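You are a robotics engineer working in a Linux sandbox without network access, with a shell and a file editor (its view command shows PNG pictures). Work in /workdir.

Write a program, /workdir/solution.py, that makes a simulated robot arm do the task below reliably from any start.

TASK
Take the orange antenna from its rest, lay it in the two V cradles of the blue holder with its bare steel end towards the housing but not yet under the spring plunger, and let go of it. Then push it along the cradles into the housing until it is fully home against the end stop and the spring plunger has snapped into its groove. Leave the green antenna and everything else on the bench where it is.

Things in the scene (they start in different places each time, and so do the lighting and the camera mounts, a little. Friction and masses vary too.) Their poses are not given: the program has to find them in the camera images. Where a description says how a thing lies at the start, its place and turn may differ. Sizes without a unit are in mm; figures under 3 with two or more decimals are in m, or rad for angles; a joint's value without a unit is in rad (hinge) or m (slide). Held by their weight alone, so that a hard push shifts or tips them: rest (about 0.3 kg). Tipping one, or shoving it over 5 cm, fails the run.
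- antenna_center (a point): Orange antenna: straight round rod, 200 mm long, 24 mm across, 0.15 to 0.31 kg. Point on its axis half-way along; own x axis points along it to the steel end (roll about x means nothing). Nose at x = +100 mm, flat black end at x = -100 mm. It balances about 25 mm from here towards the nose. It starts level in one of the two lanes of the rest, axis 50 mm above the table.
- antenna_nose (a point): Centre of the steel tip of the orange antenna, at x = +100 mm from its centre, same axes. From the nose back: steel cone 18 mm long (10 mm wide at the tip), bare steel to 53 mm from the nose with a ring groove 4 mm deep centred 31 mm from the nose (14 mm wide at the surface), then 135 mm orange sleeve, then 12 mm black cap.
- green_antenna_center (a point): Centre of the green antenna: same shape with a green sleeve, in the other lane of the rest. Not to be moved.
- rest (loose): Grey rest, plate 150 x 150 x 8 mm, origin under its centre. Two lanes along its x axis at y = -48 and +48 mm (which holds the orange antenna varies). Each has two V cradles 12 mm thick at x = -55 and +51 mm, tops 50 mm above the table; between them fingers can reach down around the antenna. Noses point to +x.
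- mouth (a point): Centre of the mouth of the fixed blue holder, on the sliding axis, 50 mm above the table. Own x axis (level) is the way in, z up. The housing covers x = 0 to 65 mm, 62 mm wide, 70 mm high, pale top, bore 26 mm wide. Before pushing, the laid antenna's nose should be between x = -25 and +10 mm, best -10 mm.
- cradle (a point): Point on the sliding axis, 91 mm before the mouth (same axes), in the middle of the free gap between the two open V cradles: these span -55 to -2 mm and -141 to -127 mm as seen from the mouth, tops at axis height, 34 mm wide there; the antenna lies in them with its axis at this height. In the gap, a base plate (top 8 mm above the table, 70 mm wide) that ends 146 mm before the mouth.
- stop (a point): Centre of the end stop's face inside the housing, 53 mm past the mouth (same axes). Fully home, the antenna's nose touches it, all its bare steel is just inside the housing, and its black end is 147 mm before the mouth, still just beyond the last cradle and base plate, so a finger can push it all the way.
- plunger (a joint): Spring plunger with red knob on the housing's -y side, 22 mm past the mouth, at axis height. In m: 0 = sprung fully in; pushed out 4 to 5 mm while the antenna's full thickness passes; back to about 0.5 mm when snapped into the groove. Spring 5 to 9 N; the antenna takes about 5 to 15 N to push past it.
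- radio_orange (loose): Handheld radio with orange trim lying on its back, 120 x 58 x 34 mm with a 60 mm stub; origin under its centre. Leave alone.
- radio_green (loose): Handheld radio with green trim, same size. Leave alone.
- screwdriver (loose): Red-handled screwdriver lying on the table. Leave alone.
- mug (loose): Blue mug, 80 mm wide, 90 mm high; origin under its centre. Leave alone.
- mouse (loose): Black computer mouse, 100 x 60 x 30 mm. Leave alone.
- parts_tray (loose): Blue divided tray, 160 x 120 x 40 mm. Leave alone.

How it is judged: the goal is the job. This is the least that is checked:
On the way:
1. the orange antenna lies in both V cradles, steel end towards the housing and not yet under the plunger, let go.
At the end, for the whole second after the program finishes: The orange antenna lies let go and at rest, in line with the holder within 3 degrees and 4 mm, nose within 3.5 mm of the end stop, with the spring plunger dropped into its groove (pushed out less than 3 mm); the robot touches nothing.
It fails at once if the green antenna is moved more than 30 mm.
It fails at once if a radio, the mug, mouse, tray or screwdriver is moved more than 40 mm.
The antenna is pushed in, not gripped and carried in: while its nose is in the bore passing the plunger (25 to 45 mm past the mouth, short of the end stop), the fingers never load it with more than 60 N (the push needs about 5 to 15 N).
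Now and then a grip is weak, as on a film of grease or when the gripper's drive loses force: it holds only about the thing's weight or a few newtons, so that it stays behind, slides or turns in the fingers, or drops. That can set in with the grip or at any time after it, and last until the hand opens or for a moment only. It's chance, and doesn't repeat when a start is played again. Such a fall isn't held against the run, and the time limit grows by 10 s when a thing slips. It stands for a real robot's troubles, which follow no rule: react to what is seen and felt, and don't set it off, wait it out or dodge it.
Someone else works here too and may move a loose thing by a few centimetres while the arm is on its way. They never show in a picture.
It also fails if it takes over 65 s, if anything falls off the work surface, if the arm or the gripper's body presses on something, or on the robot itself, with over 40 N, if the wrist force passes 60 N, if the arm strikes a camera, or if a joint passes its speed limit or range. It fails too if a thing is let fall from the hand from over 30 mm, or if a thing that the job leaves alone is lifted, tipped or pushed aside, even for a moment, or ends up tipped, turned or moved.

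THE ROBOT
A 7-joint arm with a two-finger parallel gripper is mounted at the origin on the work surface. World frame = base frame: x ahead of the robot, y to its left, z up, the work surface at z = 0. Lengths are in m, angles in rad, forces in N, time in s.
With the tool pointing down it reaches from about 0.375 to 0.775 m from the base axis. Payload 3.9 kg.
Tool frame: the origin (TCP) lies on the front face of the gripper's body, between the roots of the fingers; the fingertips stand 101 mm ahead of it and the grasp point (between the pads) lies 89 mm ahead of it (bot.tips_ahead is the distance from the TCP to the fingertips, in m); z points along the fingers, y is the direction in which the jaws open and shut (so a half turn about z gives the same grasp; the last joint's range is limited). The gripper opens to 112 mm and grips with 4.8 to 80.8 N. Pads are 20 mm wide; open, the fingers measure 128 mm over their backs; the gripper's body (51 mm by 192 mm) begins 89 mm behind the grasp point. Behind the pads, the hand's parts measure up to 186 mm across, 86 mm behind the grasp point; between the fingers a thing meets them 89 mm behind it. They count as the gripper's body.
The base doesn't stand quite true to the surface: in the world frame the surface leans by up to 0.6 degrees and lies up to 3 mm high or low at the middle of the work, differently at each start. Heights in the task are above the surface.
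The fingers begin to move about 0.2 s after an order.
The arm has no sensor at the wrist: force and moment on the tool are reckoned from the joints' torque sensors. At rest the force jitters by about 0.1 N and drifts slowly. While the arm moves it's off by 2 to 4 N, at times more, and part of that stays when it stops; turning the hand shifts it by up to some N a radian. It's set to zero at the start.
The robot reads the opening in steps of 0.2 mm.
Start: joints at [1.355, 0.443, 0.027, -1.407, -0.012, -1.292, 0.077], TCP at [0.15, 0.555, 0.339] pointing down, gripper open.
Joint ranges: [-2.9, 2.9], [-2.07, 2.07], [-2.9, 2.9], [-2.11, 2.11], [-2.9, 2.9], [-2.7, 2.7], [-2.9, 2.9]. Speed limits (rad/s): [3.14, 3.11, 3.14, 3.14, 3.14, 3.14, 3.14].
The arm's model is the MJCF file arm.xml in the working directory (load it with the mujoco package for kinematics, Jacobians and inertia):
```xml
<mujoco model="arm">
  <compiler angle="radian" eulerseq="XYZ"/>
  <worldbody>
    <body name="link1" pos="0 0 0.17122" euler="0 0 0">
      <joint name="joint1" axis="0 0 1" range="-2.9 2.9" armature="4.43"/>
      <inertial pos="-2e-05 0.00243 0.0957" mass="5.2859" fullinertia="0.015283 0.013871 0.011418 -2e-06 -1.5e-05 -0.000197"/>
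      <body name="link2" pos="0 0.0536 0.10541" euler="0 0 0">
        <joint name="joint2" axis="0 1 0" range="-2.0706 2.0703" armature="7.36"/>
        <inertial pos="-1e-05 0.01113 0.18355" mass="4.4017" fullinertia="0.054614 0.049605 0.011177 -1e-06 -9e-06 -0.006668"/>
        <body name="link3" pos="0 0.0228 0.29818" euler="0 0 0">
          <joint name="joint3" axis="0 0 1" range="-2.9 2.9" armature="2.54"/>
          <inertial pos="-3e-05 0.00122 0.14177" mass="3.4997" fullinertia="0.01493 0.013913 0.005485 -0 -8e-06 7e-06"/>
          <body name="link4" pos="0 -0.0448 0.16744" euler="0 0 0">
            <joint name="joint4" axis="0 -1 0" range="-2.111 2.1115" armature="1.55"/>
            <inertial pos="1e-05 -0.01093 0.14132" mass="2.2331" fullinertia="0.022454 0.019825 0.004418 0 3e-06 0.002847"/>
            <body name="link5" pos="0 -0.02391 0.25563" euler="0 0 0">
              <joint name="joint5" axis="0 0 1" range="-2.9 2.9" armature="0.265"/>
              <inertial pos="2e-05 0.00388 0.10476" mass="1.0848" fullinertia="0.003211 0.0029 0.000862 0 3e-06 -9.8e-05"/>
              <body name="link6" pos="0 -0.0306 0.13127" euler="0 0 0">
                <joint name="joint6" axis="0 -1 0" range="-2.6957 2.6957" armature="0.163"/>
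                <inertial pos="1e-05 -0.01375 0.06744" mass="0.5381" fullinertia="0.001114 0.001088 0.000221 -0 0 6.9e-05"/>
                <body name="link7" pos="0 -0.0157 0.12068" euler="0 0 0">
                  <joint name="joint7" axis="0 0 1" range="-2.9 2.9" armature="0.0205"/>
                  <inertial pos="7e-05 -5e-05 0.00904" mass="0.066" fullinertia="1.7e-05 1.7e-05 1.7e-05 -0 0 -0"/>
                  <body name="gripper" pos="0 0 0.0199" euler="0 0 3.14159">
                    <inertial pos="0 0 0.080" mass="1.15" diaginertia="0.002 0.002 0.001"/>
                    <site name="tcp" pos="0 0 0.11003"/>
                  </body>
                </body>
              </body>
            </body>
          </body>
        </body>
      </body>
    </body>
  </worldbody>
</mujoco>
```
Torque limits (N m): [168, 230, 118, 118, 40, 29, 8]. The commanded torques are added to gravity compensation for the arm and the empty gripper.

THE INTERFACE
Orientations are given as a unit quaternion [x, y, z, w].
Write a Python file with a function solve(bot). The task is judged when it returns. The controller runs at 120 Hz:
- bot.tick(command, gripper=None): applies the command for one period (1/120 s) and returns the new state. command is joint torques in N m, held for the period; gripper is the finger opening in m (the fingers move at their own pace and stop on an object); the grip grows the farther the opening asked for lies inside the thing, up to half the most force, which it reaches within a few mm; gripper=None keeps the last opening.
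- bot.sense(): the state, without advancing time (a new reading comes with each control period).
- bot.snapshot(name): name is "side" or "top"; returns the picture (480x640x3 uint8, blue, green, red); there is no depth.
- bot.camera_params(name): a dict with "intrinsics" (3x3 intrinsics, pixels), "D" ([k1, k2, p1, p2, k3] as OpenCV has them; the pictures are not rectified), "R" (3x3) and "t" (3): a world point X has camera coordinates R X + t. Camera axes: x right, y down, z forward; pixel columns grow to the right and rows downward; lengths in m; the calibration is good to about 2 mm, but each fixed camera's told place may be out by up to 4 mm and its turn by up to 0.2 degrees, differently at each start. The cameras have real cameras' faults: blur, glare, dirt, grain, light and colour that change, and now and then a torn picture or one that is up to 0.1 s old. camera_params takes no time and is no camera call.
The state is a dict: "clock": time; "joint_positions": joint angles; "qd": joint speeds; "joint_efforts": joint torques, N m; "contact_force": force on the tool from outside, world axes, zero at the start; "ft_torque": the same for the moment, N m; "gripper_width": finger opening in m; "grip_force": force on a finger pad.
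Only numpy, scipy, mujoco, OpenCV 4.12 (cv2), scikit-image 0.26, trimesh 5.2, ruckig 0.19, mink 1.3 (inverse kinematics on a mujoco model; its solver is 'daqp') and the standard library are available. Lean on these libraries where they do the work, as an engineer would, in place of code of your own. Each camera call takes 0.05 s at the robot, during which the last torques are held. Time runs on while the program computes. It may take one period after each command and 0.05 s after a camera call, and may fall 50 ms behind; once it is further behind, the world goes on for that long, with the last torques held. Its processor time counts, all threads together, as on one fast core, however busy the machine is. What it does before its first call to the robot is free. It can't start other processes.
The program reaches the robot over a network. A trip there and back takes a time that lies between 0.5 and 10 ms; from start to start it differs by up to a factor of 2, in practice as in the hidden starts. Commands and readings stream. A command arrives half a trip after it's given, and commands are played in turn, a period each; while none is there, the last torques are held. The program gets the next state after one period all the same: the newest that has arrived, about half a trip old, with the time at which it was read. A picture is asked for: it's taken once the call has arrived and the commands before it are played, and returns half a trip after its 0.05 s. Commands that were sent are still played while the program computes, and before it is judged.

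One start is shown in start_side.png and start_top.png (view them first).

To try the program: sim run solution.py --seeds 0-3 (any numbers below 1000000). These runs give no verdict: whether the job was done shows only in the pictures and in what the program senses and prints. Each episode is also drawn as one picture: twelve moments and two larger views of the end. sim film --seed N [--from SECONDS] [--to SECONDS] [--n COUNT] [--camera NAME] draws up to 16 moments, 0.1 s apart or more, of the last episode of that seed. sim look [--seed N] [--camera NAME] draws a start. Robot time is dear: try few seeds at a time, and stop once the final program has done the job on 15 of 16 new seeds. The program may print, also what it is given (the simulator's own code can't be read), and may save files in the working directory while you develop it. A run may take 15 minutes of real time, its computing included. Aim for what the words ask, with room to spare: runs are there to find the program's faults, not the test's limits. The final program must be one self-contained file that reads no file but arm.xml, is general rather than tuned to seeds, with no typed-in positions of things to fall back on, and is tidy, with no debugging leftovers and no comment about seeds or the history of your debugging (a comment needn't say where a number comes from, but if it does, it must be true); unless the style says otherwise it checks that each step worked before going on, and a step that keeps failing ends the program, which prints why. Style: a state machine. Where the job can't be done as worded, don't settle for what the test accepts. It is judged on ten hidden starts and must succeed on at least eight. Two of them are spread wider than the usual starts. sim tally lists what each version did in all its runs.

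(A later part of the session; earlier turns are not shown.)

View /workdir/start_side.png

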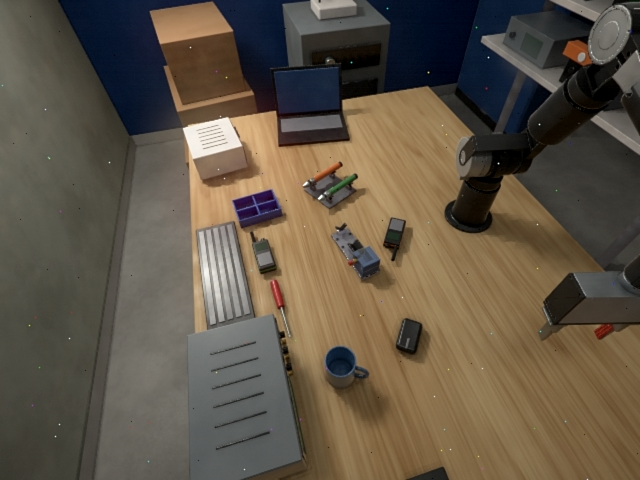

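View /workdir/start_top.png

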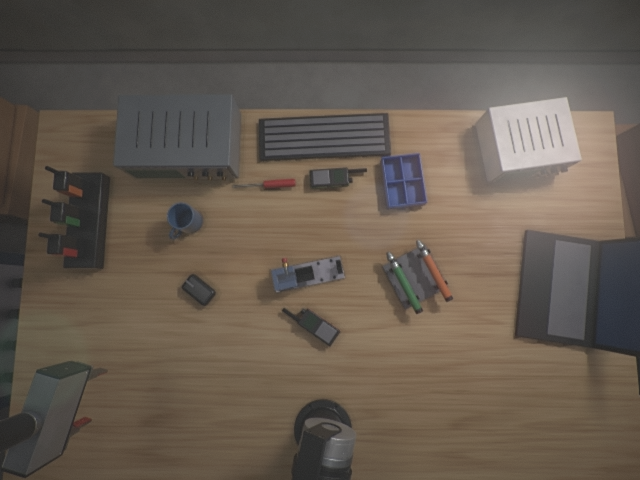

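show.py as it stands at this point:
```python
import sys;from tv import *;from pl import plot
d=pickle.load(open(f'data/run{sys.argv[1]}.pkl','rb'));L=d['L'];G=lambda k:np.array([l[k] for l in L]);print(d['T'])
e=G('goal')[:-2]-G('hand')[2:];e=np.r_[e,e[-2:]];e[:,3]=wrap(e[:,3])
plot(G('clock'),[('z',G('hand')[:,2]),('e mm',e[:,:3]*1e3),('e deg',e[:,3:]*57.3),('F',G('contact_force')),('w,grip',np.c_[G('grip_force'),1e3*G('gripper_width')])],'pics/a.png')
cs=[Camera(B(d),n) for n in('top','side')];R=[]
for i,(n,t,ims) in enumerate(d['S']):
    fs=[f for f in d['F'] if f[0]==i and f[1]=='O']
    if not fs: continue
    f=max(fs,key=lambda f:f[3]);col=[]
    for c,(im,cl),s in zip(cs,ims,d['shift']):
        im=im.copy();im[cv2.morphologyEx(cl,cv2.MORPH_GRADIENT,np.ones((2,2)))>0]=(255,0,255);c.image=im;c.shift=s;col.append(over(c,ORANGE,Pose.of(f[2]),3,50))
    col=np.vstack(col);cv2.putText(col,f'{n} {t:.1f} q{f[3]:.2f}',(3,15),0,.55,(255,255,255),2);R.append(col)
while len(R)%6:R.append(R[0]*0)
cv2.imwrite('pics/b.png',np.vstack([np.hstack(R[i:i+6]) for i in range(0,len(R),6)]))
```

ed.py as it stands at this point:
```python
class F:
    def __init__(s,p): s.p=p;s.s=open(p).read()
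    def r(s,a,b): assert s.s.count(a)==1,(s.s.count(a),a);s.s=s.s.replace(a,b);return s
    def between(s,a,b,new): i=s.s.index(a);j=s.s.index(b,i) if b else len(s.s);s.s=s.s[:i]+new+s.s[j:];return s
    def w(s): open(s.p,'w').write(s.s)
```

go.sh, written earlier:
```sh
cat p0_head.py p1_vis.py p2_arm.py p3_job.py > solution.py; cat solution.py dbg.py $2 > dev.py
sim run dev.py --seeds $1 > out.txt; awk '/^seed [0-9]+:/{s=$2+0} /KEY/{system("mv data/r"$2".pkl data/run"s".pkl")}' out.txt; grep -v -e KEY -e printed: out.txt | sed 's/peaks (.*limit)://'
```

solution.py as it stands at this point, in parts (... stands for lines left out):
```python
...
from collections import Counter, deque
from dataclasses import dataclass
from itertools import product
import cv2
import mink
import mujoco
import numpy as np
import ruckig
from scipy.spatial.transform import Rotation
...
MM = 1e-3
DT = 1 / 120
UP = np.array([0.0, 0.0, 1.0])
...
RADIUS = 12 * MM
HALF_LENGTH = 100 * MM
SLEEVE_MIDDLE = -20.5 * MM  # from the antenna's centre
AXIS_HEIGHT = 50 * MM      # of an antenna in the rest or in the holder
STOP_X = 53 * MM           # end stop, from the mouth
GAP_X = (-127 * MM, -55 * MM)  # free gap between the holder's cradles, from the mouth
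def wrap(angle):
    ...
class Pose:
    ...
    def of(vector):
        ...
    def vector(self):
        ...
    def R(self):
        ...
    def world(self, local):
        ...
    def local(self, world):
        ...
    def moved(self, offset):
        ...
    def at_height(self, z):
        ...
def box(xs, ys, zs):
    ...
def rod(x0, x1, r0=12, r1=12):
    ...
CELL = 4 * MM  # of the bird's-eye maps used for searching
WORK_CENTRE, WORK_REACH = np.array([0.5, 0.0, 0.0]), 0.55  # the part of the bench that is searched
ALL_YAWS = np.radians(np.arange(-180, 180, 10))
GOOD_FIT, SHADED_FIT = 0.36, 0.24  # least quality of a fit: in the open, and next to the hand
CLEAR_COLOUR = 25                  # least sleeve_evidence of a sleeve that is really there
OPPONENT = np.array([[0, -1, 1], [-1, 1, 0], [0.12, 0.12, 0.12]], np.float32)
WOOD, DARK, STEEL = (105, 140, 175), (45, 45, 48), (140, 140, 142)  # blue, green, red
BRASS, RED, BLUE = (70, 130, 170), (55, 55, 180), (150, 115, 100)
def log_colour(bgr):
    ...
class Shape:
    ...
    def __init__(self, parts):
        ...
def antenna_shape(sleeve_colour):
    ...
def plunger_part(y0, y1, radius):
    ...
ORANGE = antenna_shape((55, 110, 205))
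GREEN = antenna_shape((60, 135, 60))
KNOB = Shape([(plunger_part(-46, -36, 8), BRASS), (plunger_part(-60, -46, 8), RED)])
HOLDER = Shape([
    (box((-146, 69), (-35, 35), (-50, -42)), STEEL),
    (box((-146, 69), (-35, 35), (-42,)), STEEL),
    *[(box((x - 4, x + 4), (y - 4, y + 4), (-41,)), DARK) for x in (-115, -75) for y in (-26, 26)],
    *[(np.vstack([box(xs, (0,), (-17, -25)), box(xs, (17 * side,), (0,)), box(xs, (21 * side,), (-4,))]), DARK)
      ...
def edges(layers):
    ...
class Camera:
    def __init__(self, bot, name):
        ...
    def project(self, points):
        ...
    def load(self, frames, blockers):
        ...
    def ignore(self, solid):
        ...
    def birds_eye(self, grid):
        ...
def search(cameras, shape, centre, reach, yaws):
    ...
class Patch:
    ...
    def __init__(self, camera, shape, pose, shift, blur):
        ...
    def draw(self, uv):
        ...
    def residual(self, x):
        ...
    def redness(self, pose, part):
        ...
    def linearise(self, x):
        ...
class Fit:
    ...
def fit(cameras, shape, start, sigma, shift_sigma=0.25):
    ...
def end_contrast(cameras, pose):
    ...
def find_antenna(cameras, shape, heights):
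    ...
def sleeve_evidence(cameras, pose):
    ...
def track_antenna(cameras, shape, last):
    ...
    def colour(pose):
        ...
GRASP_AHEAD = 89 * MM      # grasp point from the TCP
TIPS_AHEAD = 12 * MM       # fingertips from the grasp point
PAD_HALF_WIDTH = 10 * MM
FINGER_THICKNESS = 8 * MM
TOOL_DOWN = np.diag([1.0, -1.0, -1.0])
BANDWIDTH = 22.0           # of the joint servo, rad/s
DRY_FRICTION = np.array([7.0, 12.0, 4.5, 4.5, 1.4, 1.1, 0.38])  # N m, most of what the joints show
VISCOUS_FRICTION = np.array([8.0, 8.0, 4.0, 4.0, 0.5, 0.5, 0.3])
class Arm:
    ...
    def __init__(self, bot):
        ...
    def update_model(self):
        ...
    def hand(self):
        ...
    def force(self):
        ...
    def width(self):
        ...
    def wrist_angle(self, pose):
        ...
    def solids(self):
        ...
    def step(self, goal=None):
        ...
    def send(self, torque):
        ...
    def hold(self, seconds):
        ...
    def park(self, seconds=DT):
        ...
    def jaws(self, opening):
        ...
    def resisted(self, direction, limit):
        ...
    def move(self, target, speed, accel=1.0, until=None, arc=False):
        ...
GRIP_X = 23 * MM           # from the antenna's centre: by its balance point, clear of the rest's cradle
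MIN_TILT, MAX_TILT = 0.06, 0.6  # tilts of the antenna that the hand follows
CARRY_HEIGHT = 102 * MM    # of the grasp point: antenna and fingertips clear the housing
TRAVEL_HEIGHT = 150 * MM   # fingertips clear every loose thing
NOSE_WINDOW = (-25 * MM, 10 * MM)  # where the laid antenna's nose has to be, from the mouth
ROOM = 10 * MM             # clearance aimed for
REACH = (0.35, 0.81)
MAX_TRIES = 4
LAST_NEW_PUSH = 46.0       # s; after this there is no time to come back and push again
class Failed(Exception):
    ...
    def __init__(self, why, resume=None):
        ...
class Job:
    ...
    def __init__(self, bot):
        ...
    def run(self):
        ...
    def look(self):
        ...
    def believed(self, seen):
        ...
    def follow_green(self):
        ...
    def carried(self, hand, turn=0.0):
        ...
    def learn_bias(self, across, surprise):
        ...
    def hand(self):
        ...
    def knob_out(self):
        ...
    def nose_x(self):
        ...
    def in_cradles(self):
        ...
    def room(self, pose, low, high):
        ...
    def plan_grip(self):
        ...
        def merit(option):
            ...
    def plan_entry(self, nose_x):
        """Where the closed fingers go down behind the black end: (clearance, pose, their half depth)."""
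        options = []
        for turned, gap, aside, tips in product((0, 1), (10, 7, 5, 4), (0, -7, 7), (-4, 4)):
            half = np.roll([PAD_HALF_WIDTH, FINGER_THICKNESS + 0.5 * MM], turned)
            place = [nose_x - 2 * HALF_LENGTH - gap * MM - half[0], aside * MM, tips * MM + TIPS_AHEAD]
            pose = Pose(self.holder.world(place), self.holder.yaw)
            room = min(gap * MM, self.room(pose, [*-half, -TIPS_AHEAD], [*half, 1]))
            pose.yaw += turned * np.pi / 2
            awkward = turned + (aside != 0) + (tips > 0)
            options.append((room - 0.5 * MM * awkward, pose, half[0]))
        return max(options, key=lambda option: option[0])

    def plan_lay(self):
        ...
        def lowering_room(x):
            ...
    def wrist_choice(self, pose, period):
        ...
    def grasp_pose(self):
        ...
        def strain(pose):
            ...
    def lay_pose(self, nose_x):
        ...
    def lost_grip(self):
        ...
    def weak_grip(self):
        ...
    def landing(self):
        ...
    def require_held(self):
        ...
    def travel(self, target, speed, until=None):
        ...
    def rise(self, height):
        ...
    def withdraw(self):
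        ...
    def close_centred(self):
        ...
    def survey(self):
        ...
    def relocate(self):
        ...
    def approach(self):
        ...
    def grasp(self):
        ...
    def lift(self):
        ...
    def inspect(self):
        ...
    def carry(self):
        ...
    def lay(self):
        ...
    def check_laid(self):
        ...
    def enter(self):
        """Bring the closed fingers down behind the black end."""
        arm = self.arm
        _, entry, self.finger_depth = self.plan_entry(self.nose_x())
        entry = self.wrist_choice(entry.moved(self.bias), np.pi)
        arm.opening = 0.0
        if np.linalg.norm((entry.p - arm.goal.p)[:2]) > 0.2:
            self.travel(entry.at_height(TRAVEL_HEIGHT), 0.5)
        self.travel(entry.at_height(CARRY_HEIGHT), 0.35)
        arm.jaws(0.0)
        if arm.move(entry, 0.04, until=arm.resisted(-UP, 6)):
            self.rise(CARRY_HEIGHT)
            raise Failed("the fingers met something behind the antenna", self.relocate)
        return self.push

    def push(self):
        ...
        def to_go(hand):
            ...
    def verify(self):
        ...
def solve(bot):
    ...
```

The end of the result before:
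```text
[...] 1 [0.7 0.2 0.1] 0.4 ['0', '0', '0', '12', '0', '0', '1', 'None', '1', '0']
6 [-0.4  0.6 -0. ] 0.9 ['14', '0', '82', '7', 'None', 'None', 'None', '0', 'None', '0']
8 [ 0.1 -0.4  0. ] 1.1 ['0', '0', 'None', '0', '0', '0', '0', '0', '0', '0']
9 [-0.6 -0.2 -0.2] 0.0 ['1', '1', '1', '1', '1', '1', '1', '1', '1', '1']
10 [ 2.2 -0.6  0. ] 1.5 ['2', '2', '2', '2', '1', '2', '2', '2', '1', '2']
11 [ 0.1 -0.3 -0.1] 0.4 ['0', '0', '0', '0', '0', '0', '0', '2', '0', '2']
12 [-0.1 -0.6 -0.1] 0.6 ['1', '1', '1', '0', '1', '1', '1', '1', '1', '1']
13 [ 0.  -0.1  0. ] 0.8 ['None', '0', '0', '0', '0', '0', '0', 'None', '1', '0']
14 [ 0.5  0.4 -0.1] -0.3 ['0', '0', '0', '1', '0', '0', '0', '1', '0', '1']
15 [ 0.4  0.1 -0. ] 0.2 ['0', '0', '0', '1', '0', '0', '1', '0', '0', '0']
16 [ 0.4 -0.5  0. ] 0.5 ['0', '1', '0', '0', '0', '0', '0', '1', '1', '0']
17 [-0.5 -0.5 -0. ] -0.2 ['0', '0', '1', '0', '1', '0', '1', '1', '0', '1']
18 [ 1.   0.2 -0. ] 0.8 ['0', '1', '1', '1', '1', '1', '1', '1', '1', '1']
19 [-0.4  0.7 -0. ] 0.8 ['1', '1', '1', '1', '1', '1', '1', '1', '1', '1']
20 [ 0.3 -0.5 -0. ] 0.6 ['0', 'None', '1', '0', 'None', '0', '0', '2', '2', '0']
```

```bash
cd /workdir; cat > hook.py <<'E'
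_carry=Job.carry
def carry(self):
    if getattr(self,'hooked',0): return _carry(self)
    self.hooked=1;a=self.arm;t=self.lay_pose(-.01)
    p=self.holder.world([-.27,.02,0]);m=Pose(p,t.yaw+(1.2 if self.holder.p[1]>.2 else -1.0)).at_height(.102)
    self.travel(m,.35);a.move(m.at_height(.024),.1,until=a.resisted(-UP,6));a.jaws(.04);self.rise(.1);a.jaws(0)
    self.require_held()
Job.carry=carry
E
bash go.sh 22,12,7 hook.py; python show.py 12
```

View /workdir/pics/b.png

```text
seed 22: ran (51.93 s, 6.92 s of it while the program computed)
   {'wrist_N': 22.96, 'joint_speed': 0.65}
       inspect [22.3 -0.  -1.6] pitch -0.3
    18.0 s, carry: the antenna has slipped out of the fingers
       inspect [23.3  0.1 -1.1] pitch 1.0
       carry [24.2 -0.1  0.1] pitch 0.7
    Laid and let go with the nose at -10 mm from the mouth.
    End stop felt 1.6 mm from where it was expected.
    Done: nose seen +2.8 mm from the end stop, plunger out 0.4 mm.
       nose 55.8 felt 54.6 depth 0.01
    bias [ 1.  -0.7  0. ] green moved [-0.3  0.6  0.1] 0.2
    surve:0.68 appro:0.60 inspe:0.54 reloc:0.71 appro:0.74 inspe:0.77 carry:0.47 check:0.53 verif:0.56
seed 12: ran (50.48 s, 6.67 s of it while the program computed)
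   {'wrist_N': 21.09, 'joint_speed': 0.34}
       inspect [24.  -0.1 -0.6] pitch 0.4
    16.3 s, carry: the antenna has slipped out of the fingers
       inspect [23.7 -0.2  0. ] pitch 1.1
       carry [22.9 -0.1 -0.4] pitch 1.2
    Laid and let go with the nose at -10 mm from the mouth.
    End stop felt 1.0 mm from where it was expected.
    Done: nose seen +1.1 mm from the end stop, plunger out 0.5 mm.
       nose 54.1 felt 52.0 depth 0.01
    bias [ 1.4 -0.8 -0. ] green moved [0.2 0.6 0.1] 0.2
    surve:0.56 appro:0.38 inspe:0.48 reloc:0.58 appro:0.47 inspe:0.38 carry:0.50 check:0.42 verif:0.68
seed 7: ran (52.21 s, 6.8 s of it while the program computed)
   {'wrist_N': 23.81, 'joint_speed': 0.34}
       inspect [22.8 -0.1  0.2] pitch -0.4
    17.7 s, carry: the antenna has slipped out of the fingers
       inspect [23.6 -0.   0.4] pitch 0.2
       carry [24.2  0.   2.1] pitch -0.1
    Laid and let go with the nose at -10 mm from the mouth.
    End stop felt 0.5 mm from where it was expected.
    Done: nose seen +2.9 mm from the end stop, plunger out 0.2 mm.
       nose 55.9 felt 53.5 depth 0.01
    bias [-0.1 -0.4 -0. ] green moved [-0.1  0.4  0.3] 0.1
    surve:0.58 appro:0.50 inspe:0.32 reloc:0.64 appro:0.66 inspe:0.69 carry:0.41 check:0.47 verif:0.55
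3 run
[('survey', 0.0), ('approach', 0.475), ('grasp', 6.6333), ('lift', 10.3083), ('inspect', 11.1667), ('carry', 12.225), ('relocate', 16.2917), ('approach', 20.25), ('grasp', 26.4417), ('lift', 30.475), ('inspect', 31.725), ('carry', 32.8083), ('lay', 34.7833), ('check_laid', 37.7083), ('enter', 38.1833), ('push', 40.8083), ('verify', 46.2167)]
```

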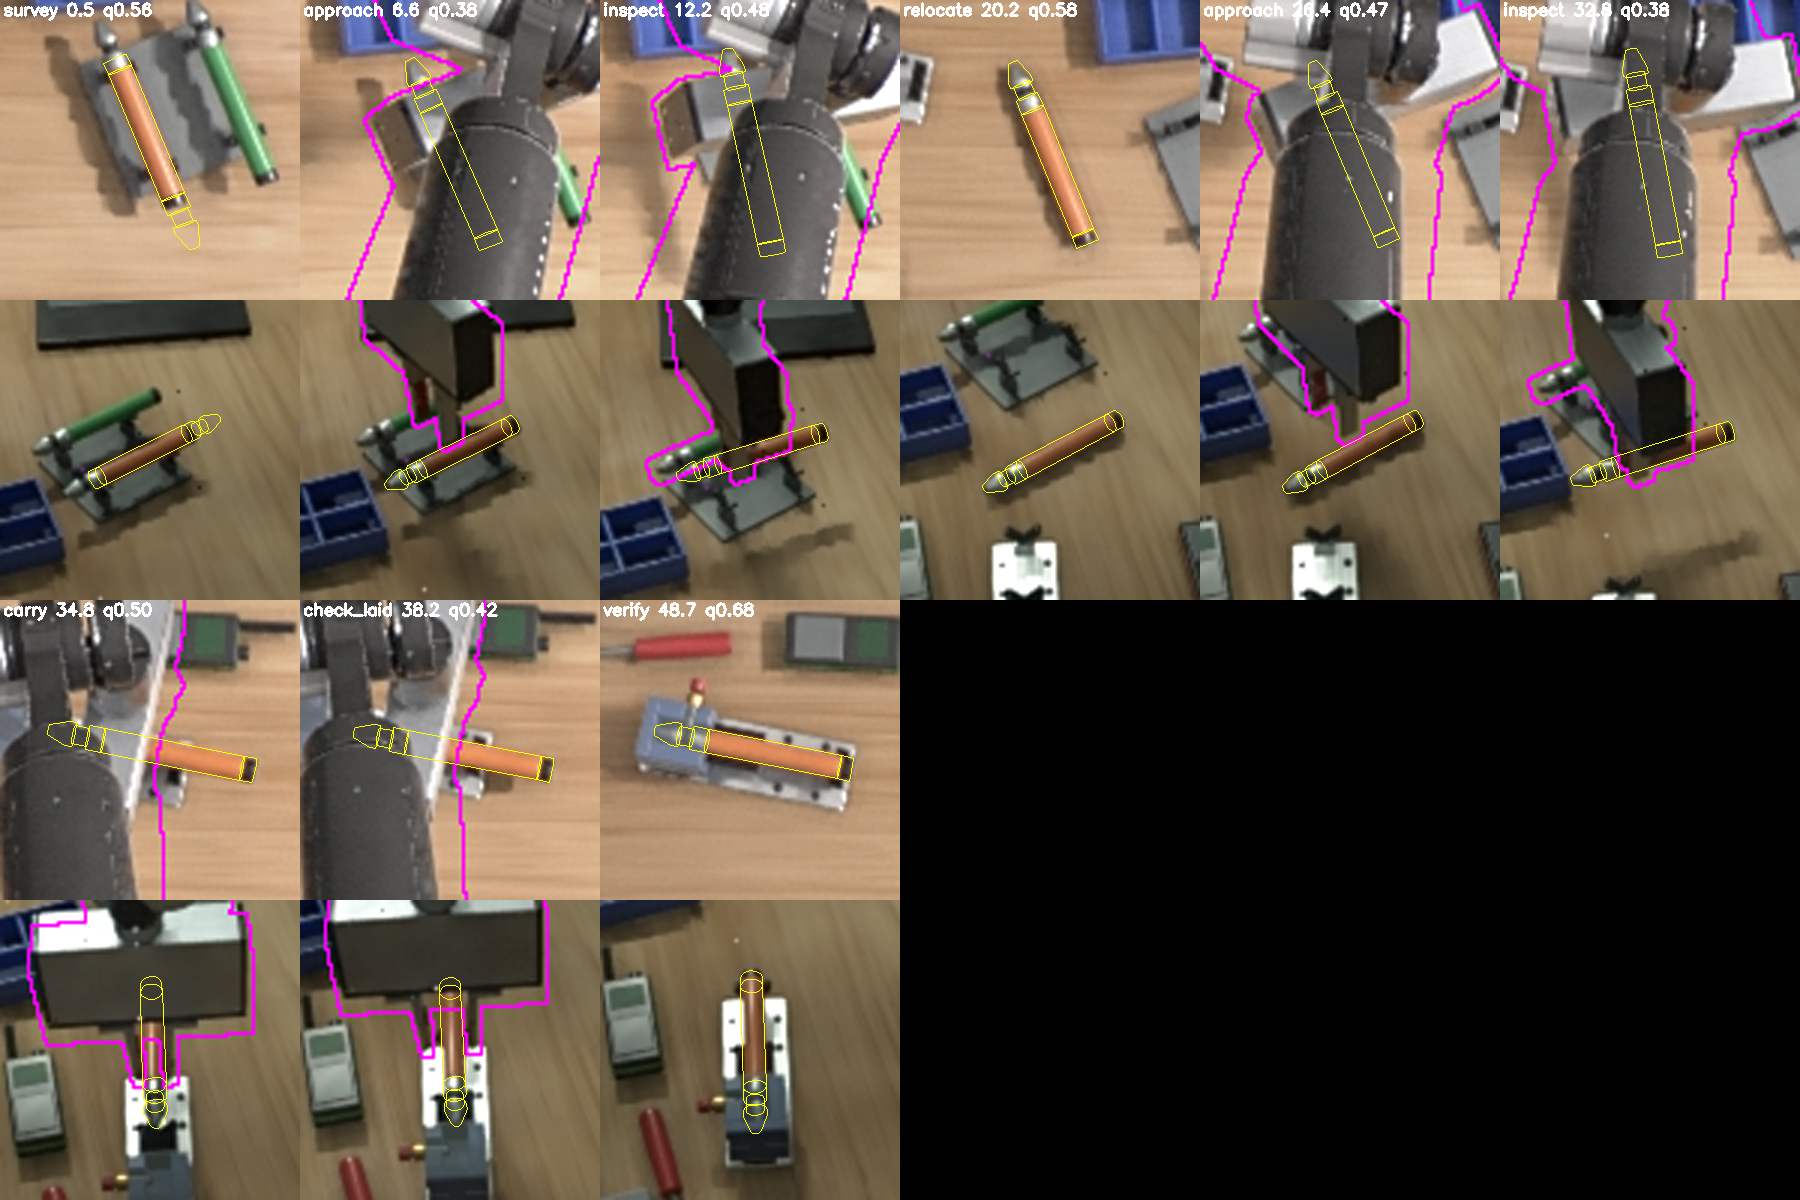

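```bash
cd /workdir; python - <<'E'
from ed import F
f=F('p3_job.py')
if 'no room for a finger' not in f.s:
    f.r("        for turned, gap, aside, tips in product((0, 1), (10, 7, 5, 4), (0, -7, 7), (-4, 4)):","        spots = [*product((0, -7, 7), (-4, 4)), (-12, -4), (12, -4)]  # fingertips beside and above the axis, mm\n        for turned, gap, (aside, tips) in product((0, 1), (10, 7, 5, 4, 3), spots):")
    f.r("turned + (aside != 0) + (tips > 0)","turned + (aside / 7) ** 2 + (tips > 0)")
    f.r("        _, entry, self.finger_depth = self.plan_entry(self.nose_x())\n","""        room, entry, self.finger_depth = self.plan_entry(self.nose_x())
        if room < -MM:
            raise Failed("no room for a finger behind the antenna", self.approach if self.nose_x() < 0 else None)
""")
    f.r("(clearance, pose, their half depth)","(rated room, pose, their half depth)")
    f.w()
E
cat p0_head.py p1_vis.py p2_arm.py p3_job.py > solution.py; awk 'length>120' solution.py; python -m pyflakes solution.py 2>&1 | head; sed -n '/--- arm/,$p' solution.py | head -c 29000
```

```bash
cd /workdir; sim run solution.py --seeds 100-107 | grep -v printed: | sed 's/peaks (.*limit)://'
```

```text
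# -------------------------------------------------------------------------------- arm

GRASP_AHEAD = 89 * MM      # grasp point from the TCP
TIPS_AHEAD = 12 * MM       # fingertips from the grasp point
PAD_HALF_WIDTH = 10 * MM
FINGER_THICKNESS = 8 * MM
TOOL_DOWN = np.diag([1.0, -1.0, -1.0])
BANDWIDTH = 22.0           # of the joint servo, rad/s
DRY_FRICTION = np.array([7.0, 12.0, 4.5, 4.5, 1.4, 1.1, 0.38])  # N m, most of what the joints show
VISCOUS_FRICTION = np.array([8.0, 8.0, 4.0, 4.0, 0.5, 0.5, 0.3])


class Arm:
    """Torque servo that leads the hand through Poses: grasp point, fingers down, jaws along y."""

    def __init__(self, bot):
        self.model = mujoco.MjModel.from_xml_path("arm.xml")
        self.model.opt.gravity[:] = 0  # the robot compensates gravity itself
        self.data = mujoco.MjData(self.model)
        self.bot = bot
        self.state = bot.sense()
        self.ik = mink.Configuration(self.model, np.array(self.state["joint_positions"]))
        self.reach_task = mink.FrameTask("tcp", "site", position_cost=1.0, orientation_cost=0.3)
        self.elbow_task = mink.PostureTask(self.model, cost=[0, 0, 0.02, 0, 0, 0, 0], gain=0.02)
        self.elbow_task.set_target(self.ik.q)
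        self.limits = [mink.ConfigurationLimit(self.model, gain=0.1, min_distance_from_limits=0.03),
                       mink.VelocityLimit(self.model, {f"joint{i}": 2.2 for i in range(1, 8)})]
        self.speed_ref = np.zeros(7)
        self.integral = np.zeros(7)
        self.opening = self.state["gripper_width"]
        self.forces = deque([self.state["contact_force"]], 5)
        self.update_model()
        self.goal = self.hand
        self.yaw_offset = self.goal.yaw - self.ik.q[0] + self.ik.q[6]

    def update_model(self):
        self.data.qpos[:] = self.state["joint_positions"]
        self.data.qvel[:] = self.state["qd"]
        mujoco.mj_forward(self.model, self.data)

    @property
    def hand(self):
        site = self.data.site("tcp")
        x, _, z = site.xmat.reshape(3, 3).T
        return Pose(site.xpos + GRASP_AHEAD * z, np.arctan2(x[1], x[0]), np.arcsin(x[2]))

    @property
    def force(self):
        return np.mean(self.forces, 0)

    @property
    def width(self):
        return self.state["gripper_width"]

    def wrist_angle(self, pose):
        """Roughly where the last joint stands with the hand at this pose."""
        return self.yaw_offset + np.arctan2(pose.p[1], pose.p[0]) - pose.yaw

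    def solids(self):
        """Convex point sets that enclose the links, the gripper's body and the fingers."""
        joints = [np.zeros(3), *self.data.xpos[2:8], self.data.site("tcp").xpos + 0.06 * UP]
        ball = np.vstack([box((-33, 33), (-33, 33), (-33, 33)), 57 * MM * np.eye(3), -57 * MM * np.eye(3)])
        sizes = (1.5, 1.4, 1.3, 1.0, 0.9, 0.8, 0.7)
        links = [np.vstack([a + size * ball, b + size * ball]) for a, b, size in zip(joints, joints[1:], sizes)]
        for name, length, size in (("link4", 0.14, 1.3), ("link6", 0.09, 0.9)):
            body = self.data.body(name)
            motor_end = body.xpos + length * body.xmat.reshape(3, 3)[:, 1]
            links.append(np.vstack([body.xpos + size * ball, motor_end + size * ball]))
        jaw = self.width / 2 / MM
        parts = [box((-29, 29), (-99, 99), (80, 180))]
        parts += [np.vstack([box((-12, 12), (side * (jaw - 1), side * (jaw + 10)), (-14,)),
                             box((-16, 16), (side * (jaw - 1), side * (jaw + 16)), (85,))]) for side in (-1, 1)]
        return links + [self.hand.world(part) for part in parts]

    def step(self, goal=None):
        """One control period: computed torque with an integrator and friction feed-forward."""
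        self.goal = goal or self.goal
        R = self.goal.R @ TOOL_DOWN
        self.reach_task.set_target(mink.SE3.from_rotation_and_translation(
            mink.SO3.from_matrix(R), self.goal.p - GRASP_AHEAD * R[:, 2]))
        speed = mink.solve_ik(self.ik, [self.reach_task, self.elbow_task], DT, "daqp", 1e-5, limits=self.limits)
        error = self.ik.q - DT * self.speed_ref - self.data.qpos
        feedback = BANDWIDTH ** 2 * error + 1.6 * BANDWIDTH * (self.speed_ref - self.data.qvel)
        self.integral = np.clip(self.integral + 4 * BANDWIDTH ** 2 * error * DT, -20, 20)
        torque = np.zeros(7)
        mujoco.mj_mulM(self.model, self.data, torque, (speed - self.speed_ref) / DT + feedback + self.integral)
        torque += DRY_FRICTION * np.tanh(speed / 0.006 + error / 0.004) + VISCOUS_FRICTION * speed
        self.ik.integrate_inplace(speed, DT)
        self.speed_ref = speed
        self.send(torque + self.data.qfrc_bias)

    def send(self, torque):
        self.state = self.bot.tick(torque, self.opening)
        self.forces.append(self.state["contact_force"])
        self.update_model()

    def hold(self, seconds):
        for _ in range(round(seconds / DT)):
            self.step()

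    def park(self, seconds=DT):
        """Take the torques off: joint friction holds the arm still, and the force reading is quiet."""
        self.integral[:] = 0
        for _ in range(round(seconds / DT)):
            self.send(np.zeros(7))

    def jaws(self, opening):
        """Order an opening and wait until the fingers stand."""
        self.opening = opening
        self.park(0.25)
        for _ in range(15):
            before = self.width
            self.park(0.1)
            if abs(self.width - before) < 0.5 * MM:
                break

    def resisted(self, direction, limit):
        """A test for move(): has the force against this direction of travel grown by limit?"""
        before = self.force
        return lambda: (before - self.force) @ direction > limit

    def move(self, target, speed, accel=1.0, until=None, arc=False):
        """Go straight, or round the base, to target; brake and return True as soon as until() holds."""
        a, b = self.goal.vector, target.vector
        length = max(np.linalg.norm(b[:3] - a[:3]), 0.25 * np.abs(b[3:] - a[3:]).max(), 1e-5)
        if arc:
            for v in (a, b):
                v[:2] = np.hypot(v[0], v[1]), np.arctan2(v[1], v[0])
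        planner, now, then = ruckig.Ruckig(1, DT), ruckig.InputParameter(1), ruckig.OutputParameter(1)
        now.target_position, now.max_velocity = [length], [speed]
        now.max_acceleration, now.max_jerk = [accel], [8 * accel]
        stopped, result = False, ruckig.Result.Working
        while result == ruckig.Result.Working:
            if until and not stopped and until():
                stopped = True
                now.control_interface = ruckig.ControlInterface.Velocity
                now.max_acceleration, now.max_jerk = [2.0], [60.0]
            result = planner.update(now, then)
            then.pass_to_input(now)
            v = a + (b - a) * then.new_position[0] / length
            if arc:
                v[:2] = v[0] * np.cos(v[1]), v[0] * np.sin(v[1])
            self.step(Pose.of(v))
        return stopped


# -------------------------------------------------------------------------------- job

GRIP_X = 23 * MM           # from the antenna's centre: by its balance point, clear of the rest's cradle
MIN_TILT, MAX_TILT = 0.06, 0.6  # tilts of the antenna that the hand follows
CARRY_HEIGHT = 102 * MM    # of the grasp point: antenna and fingertips clear the housing
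TRAVEL_HEIGHT = 150 * MM   # fingertips clear every loose thing
NOSE_WINDOW = (-25 * MM, 10 * MM)  # where the laid antenna's nose has to be, from the mouth
ROOM = 10 * MM             # clearance aimed for
REACH = (0.35, 0.81)
MAX_TRIES = 4
LAST_NEW_PUSH = 46.0       # s; after this there is no time to come back and push again


class Failed(Exception):
    """A step did not work; the job goes on from the state given, or ends if there is none."""

    def __init__(self, why, resume=None):
        super().__init__(why)
        self.resume = resume


class Job:
    """Each state is a method that does its step, checks it and returns the next state.

    survey > approach > grasp > lift > inspect > carry > lay > check_laid > enter > push > verify,
    and relocate to pick up the thread wherever the antenna has ended up after a mishap.
    Poses of things are kept as the cameras see them; self.bias turns them into arm coordinates.
    """

    def __init__(self, bot):
        self.bot = bot
        self.arm = Arm(bot)
        self.cameras = [Camera(bot, name) for name in ("top", "side")]
        self.out_of_view = self.arm.goal
        self.holder = self.antenna = self.green = None
        self.rest = None        # middle of the rest's lanes, in the green antenna's frame
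        self.held = None        # the hand's pose when the antenna in it was last seen
        self.knob_at_start = 0.0
        self.grip_x = GRIP_X
        self.blocked_grips = []
        self.finger_depth = PAD_HALF_WIDTH  # from the grasp point to the face that pushes
        self.failures = Counter()
        self.bias = np.zeros(3)
        self.bias_cov = (3 * MM) ** 2 * np.eye(3)

    def run(self):
        state = self.survey
        while state:
            try:
                state = state()
            except Failed as failure:
                name = state.__name__
                self.failures[name] += 1
                print(f"{self.arm.state['clock']:.1f} s, {name}: {failure}")
                if not failure.resume or self.failures[name] >= MAX_TRIES:
                    print(f"Giving up at step '{name}': {failure}")
                    break
                state = failure.resume
        self.arm.hold(0.1)
        self.arm.park()

    # Seeing.

    def look(self):
        self.arm.hold(0.15)
        self.arm.park()
        frames = [[self.bot.snapshot(camera.name) for camera in self.cameras] for _ in range(3)]
        self.arm.park()
        solids = self.arm.solids()
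        for camera, own in zip(self.cameras, zip(*frames)):
            camera.load(own, solids)

    def believed(self, seen):
        return seen.quality > SHADED_FIT and sleeve_evidence(self.cameras, seen.pose) > CLEAR_COLOUR

    def follow_green(self):
        self.green = track_antenna(self.cameras, GREEN, self.green) or self.green

    def carried(self, hand, turn=0.0):
        """Where the antenna is with the hand at this pose, if it has turned so far between the pads."""
        pivot = Pose(hand.p, hand.yaw, hand.pitch + turn)
        facing = np.sign(np.cos(self.antenna.yaw - self.held.yaw))
        return Pose(pivot.world(self.held.local(self.antenna.p)), self.antenna.yaw + hand.yaw - self.held.yaw,
                    self.antenna.pitch + facing * (pivot.pitch - self.held.pitch))

    def learn_bias(self, across, surprise):
        """Kalman update of the cameras' offset from the arm, which a grip reveals across the jaws."""
        gain = self.bias_cov @ across / (across @ self.bias_cov @ across + MM ** 2)
        self.bias = self.bias + gain * surprise
        self.bias_cov += MM ** 2 * np.eye(3) - np.outer(gain, across @ self.bias_cov)

    @property
    def hand(self):
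        return self.arm.hand.moved(-self.bias)

    def knob_out(self):
        """How far the plunger's knob is seen to stand out from its drawn place."""
        return -self.holder.local(fit(self.cameras, KNOB, self.holder, [MM, 0.01, MM, 1e-4, 1e-4]).pose.p)[1]

    def nose_x(self):
        return self.holder.local(self.antenna.world([HALF_LENGTH, 0, 0]))[0]

    def in_cradles(self):
        ends = self.holder.local(self.antenna.world(box((-60, 60), (0,), (0,))))
        return (ends[1, 0] > ends[0, 0] and np.all(np.abs(ends[:, 1:]) < [4 * MM, 7 * MM])
                and NOSE_WINDOW[0] < self.nose_x() < STOP_X + ROOM)

    # Planning.

    def room(self, pose, low, high):
        """Clearance between a box, given in a pose's frame, and the green antenna and the rest's cradles."""
        xs = np.arange(-96, 98, 2)
        cradles = self.rest + box((-55, 51), np.r_[-66:-29:4, 30:67:4], (-4,))
        centres = pose.local(self.green.world(np.vstack([box(xs, (0,), (0,)), cradles])))
        radii = np.r_[np.interp(xs, (78, 96), (12, 6)), np.full(len(cradles), 6)] * MM
        return np.min(np.linalg.norm(centres - np.clip(centres, low, high), axis=1) - radii)

    def plan_grip(self):
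        """Where along the antenna to grip and how wide to open, so that the fingers have room."""
        holder_tops = self.holder.world(np.vstack([
            box(np.r_[-141:-126:7, -55:0:6], np.r_[-21:22:6], (0,)),
            box(np.r_[0:66:5], np.r_[-31:32:6.2], (20,)), box((15, 29), np.r_[-60:-30:6], (8,))]))

        def merit(option):
            x, opening = option
            pose = Pose(self.antenna.world([x, 0, 0]), self.antenna.yaw)
            half = np.array([PAD_HALF_WIDTH, FINGER_THICKNESS / 2, 0.05])
            room = 5 * MM
            for side in (-1, 1):
                finger = Pose(pose.world([0, side * (opening / 2 + half[1]), half[2] - TIPS_AHEAD]), pose.yaw)
                to_holder = np.linalg.norm(np.maximum(np.abs(finger.local(holder_tops)) - half, 0), axis=1).min()
                room = min(room, to_holder, self.room(finger, -half, half))
            return room + 0.05 * opening - 0.12 * abs(x - GRIP_X) - ROOM * self.blocked_grips.count(x)

        return max(product(GRIP_X + np.arange(-40, 21, 10) * MM, (50 * MM, 38 * MM)), key=merit)

    def plan_entry(self, nose_x):
        """Where the closed fingers go down behind the black end: (rated room, pose, their half depth)."""
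        options = []
        spots = [*product((0, -7, 7), (-4, 4)), (-12, -4), (12, -4)]  # fingertips beside and above the axis, mm
        for turned, gap, (aside, tips) in product((0, 1), (10, 7, 5, 4, 3), spots):
            half = np.roll([PAD_HALF_WIDTH, FINGER_THICKNESS + 0.5 * MM], turned)
            place = [nose_x - 2 * HALF_LENGTH - gap * MM - half[0], aside * MM, tips * MM + TIPS_AHEAD]
            pose = Pose(self.holder.world(place), self.holder.yaw)
            room = min(gap * MM, self.room(pose, [*-half, -TIPS_AHEAD], [*half, 1]))
            pose.yaw += turned * np.pi / 2
            awkward = turned + (aside / 7) ** 2 + (tips > 0)
            options.append((room - 0.5 * MM * awkward, pose, half[0]))
        return max(options, key=lambda option: option[0])

    def plan_lay(self):
        """Nose x for lowering and for letting go: further in where the rest crowds the black end."""
        def lowering_room(x):
            tail = x - 2 * HALF_LENGTH
            return min(-x, self.room(self.holder, [tail, -RADIUS, -RADIUS], [x, RADIUS, 1]))

        lower_at = max(np.arange(-10, -5) * MM, key=lowering_room)
        leave_at = max(np.linspace(lower_at, 6 * MM, 4), key=lambda x: min(self.plan_entry(x)[0], 7 * MM))
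        return lower_at, leave_at

    def wrist_choice(self, pose, period):
        """The same pose turned by whole periods: the shortest turn that keeps the last joint in range."""
        angle, now = self.arm.wrist_angle(pose), self.arm.wrist_angle(self.arm.goal)
        turns = min(range(-6, 7), key=lambda n: (max(abs(angle - n * period), 2.6), abs(angle - n * period - now)))
        return Pose(pose.p, pose.yaw + turns * period, pose.pitch * np.cos(turns * period))

    def grasp_pose(self):
        """Of the two equal grasps, the one that keeps the last joint in range here and at the holder."""
        def strain(pose):
            laid = Pose(self.holder.p, pose.yaw + self.holder.yaw - self.antenna.yaw)
            return max(abs(wrap(self.arm.wrist_angle(p))) for p in (pose, laid))

        pitch = np.clip(self.antenna.pitch, -MAX_TILT, MAX_TILT) if abs(self.antenna.pitch) > MIN_TILT else 0.0
        point = self.antenna.world([self.grip_x, 0, 0]) + self.bias
        both = (Pose(point, self.antenna.yaw, pitch), Pose(point, self.antenna.yaw + np.pi, -pitch))
        return self.wrist_choice(min(both, key=strain), 2 * np.pi)

    def lay_pose(self, nose_x):
        """The hand's pose that puts the antenna, as it sits in the fingers, level in the cradles."""
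        facing = np.sign(np.cos(self.antenna.yaw - self.held.yaw))
        pitch = self.held.pitch - facing * self.antenna.pitch
        pitch = np.clip(pitch, -MAX_TILT, MAX_TILT) if abs(pitch) > MIN_TILT else 0.0
        along, _, above = self.antenna.local(self.held.p)
        point = self.holder.world([nose_x - HALF_LENGTH + along, 0, above]) + self.bias
        return self.wrist_choice(Pose(point, self.holder.yaw + np.arccos(facing), pitch), 2 * np.pi)

    # Moving.

    def lost_grip(self):
        return self.arm.width < 2 * RADIUS - 5 * MM

    def weak_grip(self):
        return self.arm.state["grip_force"] < 15

    def landing(self):
        """A test for lowering the antenna: has it met a support, or left the fingers?"""
        touched = self.arm.resisted(-UP, 7)
        return lambda: touched() or self.lost_grip()

    def require_held(self):
        if self.lost_grip():
            raise Failed("the antenna has slipped out of the fingers", self.relocate)

    def travel(self, target, speed, until=None):
        if not REACH[0] < np.hypot(*target.p[:2]) < REACH[1]:
            raise Failed(f"the place {np.round(target.p, 2)} is out of reach")
        self.arm.move(target, speed, accel=2.5 * speed, until=until, arc=True)

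    def rise(self, height):
        if self.arm.goal.p[2] < height:
            self.arm.move(self.arm.goal.at_height(height), 0.2)

    def withdraw(self):
        self.rise(TRAVEL_HEIGHT)
        self.travel(self.out_of_view, 0.5)

    def close_centred(self):
        """Close slowly and let the hand yield to the first finger that touches, so nothing is shoved aside."""
        arm, across = self.arm, self.arm.goal.R[:, 1]
        arm.opening = min(arm.opening, 40 * MM)
        arm.hold(0.1)
        arm.park(0.1)
        before, side = arm.force, 0.0
        while abs(side) < 0.7 and arm.width > 2 * RADIUS + MM and arm.opening > RADIUS:
            arm.opening -= 0.018 * DT
            arm.park()
            side = (arm.force - before) @ across
        offset = np.sign(side) * np.clip(arm.width / 2 - RADIUS, 0, 12 * MM)
        arm.opening = arm.width
        arm.move(arm.goal.moved(offset * across), 0.06)
        arm.hold(0.1)
        arm.jaws(0.0)

    # States.

    def survey(self):
        for camera in self.cameras:
            camera.shift = np.zeros(2)
        self.look()
        _, rough = search(self.cameras, HOLDER, WORK_CENTRE + AXIS_HEIGHT * UP, WORK_REACH, ALL_YAWS)
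        holder = fit(self.cameras, HOLDER, rough, [0.03, 0.03, 2 * MM, 0.2, 0.002], shift_sigma=1.1)
        if holder.quality < GOOD_FIT:
            raise Failed("the holder was not found", self.survey)
        for camera, shift in zip(self.cameras, holder.shifts):
            camera.shift = shift
        orange, green = (find_antenna(self.cameras, shape, [AXIS_HEIGHT]) for shape in (ORANGE, GREEN))
        if min(orange.quality, green.quality) < GOOD_FIT or abs(wrap(orange.pose.yaw - green.pose.yaw)) > 0.2:
            raise Failed("the two antennas were not found side by side", self.survey)
        self.holder, self.antenna, self.green = Pose(holder.pose.p, holder.pose.yaw), orange.pose, green.pose
        self.rest = self.green.local(self.antenna.p) / 2
        self.knob_at_start = self.knob_out()
        return self.approach

    def relocate(self):
        self.arm.jaws(max(self.arm.width, 36 * MM))
        self.withdraw()
        self.look()
        found = find_antenna(self.cameras, ORANGE, [RADIUS, 35 * MM, 58 * MM])
        if found.quality < GOOD_FIT:
            raise Failed("the orange antenna was not found", self.relocate)
        self.antenna = found.pose
        self.follow_green()
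        return self.enter if self.in_cradles() else self.approach

    def approach(self):
        """Hover over the antenna until a fresh look finds it where the hand expects it."""
        self.grip_x, self.arm.opening = self.plan_grip()
        for _ in range(4):
            target = self.grasp_pose()
            hover = max(CARRY_HEIGHT, target.p[2] + 65 * MM)
            if np.linalg.norm((target.p - self.arm.goal.p)[:2]) > 0.1:
                self.travel(target.at_height(TRAVEL_HEIGHT), 0.5)
            self.travel(target.at_height(hover), 0.3)
            self.look()
            seen = track_antenna(self.cameras, ORANGE, self.antenna)
            if not seen:
                raise Failed("the antenna is no longer where it was", self.relocate)
            moved = np.linalg.norm(seen.p - self.antenna.p) + HALF_LENGTH * abs(wrap(seen.yaw - self.antenna.yaw))
            self.antenna = seen
            if moved < 6 * MM:
                return self.grasp
            print(f"The antenna has been moved by {moved / MM:.0f} mm; following it.")
            self.follow_green()
        raise Failed("the antenna does not lie still", self.relocate)

    def grasp(self):
        arm, target = self.arm, self.grasp_pose()
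        hover = target.at_height(arm.goal.p[2])
        arm.move(hover, 0.1)
        if arm.move(target.moved(-2 * MM * UP), 0.05, until=arm.resisted(-UP, 7)):
            if arm.hand.p[2] > target.p[2] + 8 * MM:
                self.blocked_grips.append(self.grip_x)
                arm.move(hover, 0.1)
                raise Failed("the fingers met something on the way down", self.relocate)
            arm.move(arm.goal.at_height(arm.hand.p[2] + 2 * MM), 0.05)
        self.close_centred()
        if abs(arm.width - 2 * RADIUS) > 3 * MM:
            raise Failed(f"the fingers closed to {arm.width / MM:.0f} mm, not on the antenna", self.relocate)
        across, surprise = self.antenna.R[:, 1], self.antenna.local(self.hand.p)[1]
        if abs(surprise) < 8 * MM:
            self.learn_bias(across, surprise)
        self.held = self.hand
        self.antenna = self.antenna.moved(self.antenna.local(self.held.p)[1] * across)
        return self.lift

    def lift(self):
        arm, start = self.arm, self.arm.goal
        height = max(CARRY_HEIGHT + HALF_LENGTH * abs(np.sin(self.antenna.pitch)), start.p[2] + 0.03)
        if arm.move(start.at_height(height), 0.1, accel=0.4, until=self.weak_grip):
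            self.require_held()
            arm.move(start, 0.06, until=self.landing())
            arm.jaws(38 * MM)
            self.rise(CARRY_HEIGHT)
            raise Failed("the grip is weak; the antenna has been put back", self.approach)
        self.require_held()
        return self.inspect

    def inspect(self):
        """Show the antenna's flank to the side camera and measure any slide or turn in the fingers."""
        arm, side = self.arm, self.cameras[1:]
        sight = side[0].place - arm.goal.p
        off_square = wrap(2 * (arm.goal.yaw - np.arctan2(sight[1], sight[0])) + np.pi) / 2
        turn = np.clip(off_square, -0.35, 0.35) - off_square
        shown = self.wrist_choice(Pose(arm.goal.p, arm.goal.yaw + turn, arm.goal.pitch), np.pi)
        arm.move(Pose(shown.p, shown.yaw, arm.goal.pitch), 0.3, until=self.lost_grip)
        self.look()
        self.require_held()
        side[0].ignore(self.green.world(rod(-104, 104, 17, 17)))
        hand = self.hand
        unturned = self.carried(hand)
        likeliest = max((self.carried(hand, angle) for angle in np.arange(-1.5, 1.51, 0.1)),
                        key=lambda pose: sleeve_evidence(side, pose))
        slid = fit(side, ORANGE, unturned, [0.02, MM, 3 * MM, 0.005, 0.005])
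        turned = fit(side, ORANGE, likeliest, [0.02, MM, 3 * MM, 0.005, 0.2])
        clearer = sleeve_evidence(side, turned.pose) / max(sleeve_evidence(side, slid.pose), 1.0)
        seen = turned if clearer > 1.4 or (clearer > 0.95 and turned.quality > slid.quality + 0.04) else slid
        self.antenna, self.held = (seen.pose if self.believed(seen) else unturned), hand
        if abs(self.antenna.pitch - unturned.pitch) > MIN_TILT:
            print(f"The antenna has turned {np.degrees(self.antenna.pitch - unturned.pitch):+.0f} deg in the hand.")
        return self.carry

    def carry(self):
        """Bring the antenna over the cradles and line up its black end, which shows from above."""
        droop = HALF_LENGTH * abs(np.sin(self.antenna.pitch)) + self.held.p[2] - self.antenna.p[2]
        height = CARRY_HEIGHT + (droop if droop > ROOM else 0.0)
        self.rise(height)
        self.travel(self.lay_pose(-ROOM).at_height(height), 0.35, until=self.lost_grip)
        self.require_held()
        self.look()
        self.require_held()
        self.antenna, self.held = self.carried(self.hand), self.hand
        seen = fit(self.cameras, ORANGE, self.antenna, [0.01, 4 * MM, 2 * MM, 0.005, 0.01])
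        if self.believed(seen) and np.linalg.norm(seen.pose.p - self.antenna.p) < 9 * MM:
            self.antenna = seen.pose
            self.learn_bias(self.antenna.R[:, 1], self.antenna.local(self.held.p)[1])
            self.held = self.hand
        elif not self.failures["carry"]:
            raise Failed("the antenna is not seen where it should sit in the fingers", self.inspect)
        self.follow_green()
        return self.lay

    def lay(self):
        arm, way_in = self.arm, self.holder.R[:, 0]
        lower_at, leave_at = self.plan_lay()
        target = self.lay_pose(lower_at)
        hover = target.at_height(arm.goal.p[2])
        arm.move(hover, 0.15)
        self.require_held()
        if self.failures["lay"] or abs(target.pitch) >= MAX_TILT:
            arm.opening = arm.width - MM  # a light grip lets the cradles turn a tilted antenna level
        arm.hold(0.1)
        landed = self.landing()
        if not arm.move(target.moved(7 * MM * UP), 0.05, until=landed):
            # Going on below the cradles' height seats the antenna even if a weak grip hides the touch.
            arm.move(target.moved(-12 * MM * UP), 0.012, until=landed)
        self.require_held()
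        pads_x = self.holder.local(self.hand.p)[0]
        in_gap = GAP_X[0] + 1.5 * PAD_HALF_WIDTH < pads_x < GAP_X[1] - 1.5 * PAD_HALF_WIDTH
        height = arm.hand.p[2] - target.p[2]
        if height > ROOM + (0.0 if in_gap else TIPS_AHEAD):
            arm.opening = 0.0
            arm.move(hover.moved(0.03 * UP), 0.1)
            raise Failed(f"the antenna landed {height / MM:.0f} mm too high", self.inspect)
        if leave_at > lower_at:
            arm.move(arm.goal.at_height(arm.hand.p[2] + 1.2 * MM), 0.03)
            arm.move(arm.goal.moved((leave_at - lower_at) * way_in), 0.02, until=arm.resisted(way_in, 12))
        arm.move(arm.goal.at_height(arm.hand.p[2]), 0.03)
        arm.jaws(40 * MM)
        self.antenna = Pose(self.holder.world([leave_at - HALF_LENGTH, 0, 0]), self.holder.yaw)
        self.rise(CARRY_HEIGHT)
        return self.check_laid

    def check_laid(self):
        self.look()
        seen = fit(self.cameras, ORANGE, self.antenna, [0.01, 0.01, 2 * MM, 0.1, 0.03])
        self.antenna = seen.pose
        if not self.believed(seen) or not self.in_cradles():
            raise Failed("the antenna is not seen lying in both cradles", self.relocate)
        print(f"Laid and let go with the nose at {self.nose_x() / MM:+.0f} mm from the mouth.")
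        return self.enter

    def enter(self):
        """Bring the closed fingers down behind the black end."""
        arm = self.arm
        room, entry, self.finger_depth = self.plan_entry(self.nose_x())
        if room < -MM:
            raise Failed("no room for a finger behind the antenna", self.approach if self.nose_x() < 0 else None)
        entry = self.wrist_choice(entry.moved(self.bias), np.pi)
        arm.opening = 0.0
        if np.linalg.norm((entry.p - arm.goal.p)[:2]) > 0.2:
            self.travel(entry.at_height(TRAVEL_HEIGHT), 0.5)
        self.travel(entry.at_height(CARRY_HEIGHT), 0.35)
        arm.jaws(0.0)
        if arm.move(entry, 0.04, until=arm.resisted(-UP, 6)):
            self.rise(CARRY_HEIGHT)
            raise Failed("the fingers met something behind the antenna", self.relocate)
        return self.push

    def push(self):
        """Push past the plunger, then slowly on until the end stop is felt."""
        arm, way_in = self.arm, self.holder.R[:, 0]

        def to_go(hand):
            return STOP_X - 2 * HALF_LENGTH - self.finger_depth - self.holder.local(hand.p - self.bias)[0]

        arm.hold(0.15)
        home = arm.goal.moved(to_go(arm.goal) * way_in)
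        jammed, at_stop = arm.resisted(way_in, 30), arm.resisted(way_in, 22)
        stopped = (arm.move(home.moved(-8 * MM * way_in), 0.025, until=jammed)
                   or arm.move(home.moved(ROOM * way_in), 0.008, until=at_stop))
        short = to_go(arm.hand)
        arm.move(arm.goal.moved(-ROOM * way_in), 0.05)
        self.rise(TRAVEL_HEIGHT)
        if not stopped or short > 6 * MM:
            raise Failed(f"the end stop was not felt ({short / MM:+.0f} mm to go)", self.relocate)
        print(f"End stop felt {abs(short) / MM:.1f} mm from where it was expected.")
        return self.verify

    def verify(self):
        self.with
```

```text
seed 100: ran (37.05 s, 3.62 s of it while the program computed)
   {'wrist_N': 20.57, 'joint_speed': 0.38}
    11.9 s, lift: the grip is weak; the antenna has been put back
    Laid and let go with the nose at -10 mm from the mouth.
    End stop felt 2.3 mm from where it was expected.
    Done: nose seen +3.7 mm from the end stop, plunger out 0.3 mm.
seed 101: ran (36.55 s, 3.45 s of it while the program computed)
   {'wrist_N': 21.63, 'joint_speed': 0.53}
    16.9 s, lay: the antenna landed 11 mm too high
    The antenna has turned +5 deg in the hand.
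    Laid and let go with the nose at -10 mm from the mouth.
    End stop felt 1.1 mm from where it was expected.
    Done: nose seen +0.4 mm from the end stop, plunger out 0.4 mm.
seed 102: ran (30.11 s, 3.41 s of it while the program computed)
   {'wrist_N': 20.09, 'joint_speed': 0.39}
    Laid and let go with the nose at -10 mm from the mouth.
    End stop felt 1.7 mm from where it was expected.
    Done: nose seen +2.0 mm from the end stop, plunger out 0.5 mm.
seed 103: ran (30.47 s, 3.31 s of it while the program computed)
   {'wrist_N': 22.61, 'joint_speed': 0.43}
    Laid and let go with the nose at -9 mm from the mouth.
    End stop felt 0.2 mm from where it was expected.
    Done: nose seen +0.4 mm from the end stop, plunger out 0.3 mm.
seed 104: ran (30.21 s, 3.33 s of it while the program computed)
   {'wrist_N': 21.39, 'joint_speed': 0.32}
    Laid and let go with the nose at -9 mm from the mouth.
    End stop felt 3.3 mm from where it was expected.
    Done: nose seen +2.7 mm from the end stop, plunger out 0.4 mm.
seed 105: ran (31.08 s, 3.48 s of it while the program computed)
   {'wrist_N': 21.69, 'joint_speed': 0.39}
    Laid and let go with the nose at -10 mm from the mouth.
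    End stop felt 0.8 mm from where it was expected.
    Done: nose seen +2.5 mm from the end stop, plunger out 0.4 mm.
seed 106: ran (29.99 s, 3.11 s of it while the program computed)
   {'wrist_N': 22.84, 'joint_speed': 0.33}
    Laid and let go with the nose at -10 mm from the mouth.
    End stop felt 2.5 mm from where it was expected.
    Done: nose seen +4.5 mm from the end stop, plunger out 0.6 mm.
seed 107: ran (30.89 s, 3.29 s of it while the program computed)
   {'wrist_N': 22.78, 'joint_speed': 0.41}
    Laid and let go with the nose at -11 mm from the mouth.
    End stop felt 1.1 mm from where it was expected.
    Done: nose seen +1.5 mm from the end stop, plunger out 0.8 mm.
seed 100 drawn, picture: /workdir/pics/film_56_100.png
seed 101 drawn, picture: /workdir/pics/film_56_101.png
seed 102 drawn, picture: /workdir/pics/film_56_102.png
seed 103 drawn, picture: /workdir/pics/film_56_103.png
seed 104 drawn, picture: /workdir/pics/film_56_104.png
seed 105 drawn, picture: /workdir/pics/film_56_105.png
seed 106 drawn, picture: /workdir/pics/film_56_106.png
seed 107 drawn, picture: /workdir/pics/film_56_107.png
8 run
```

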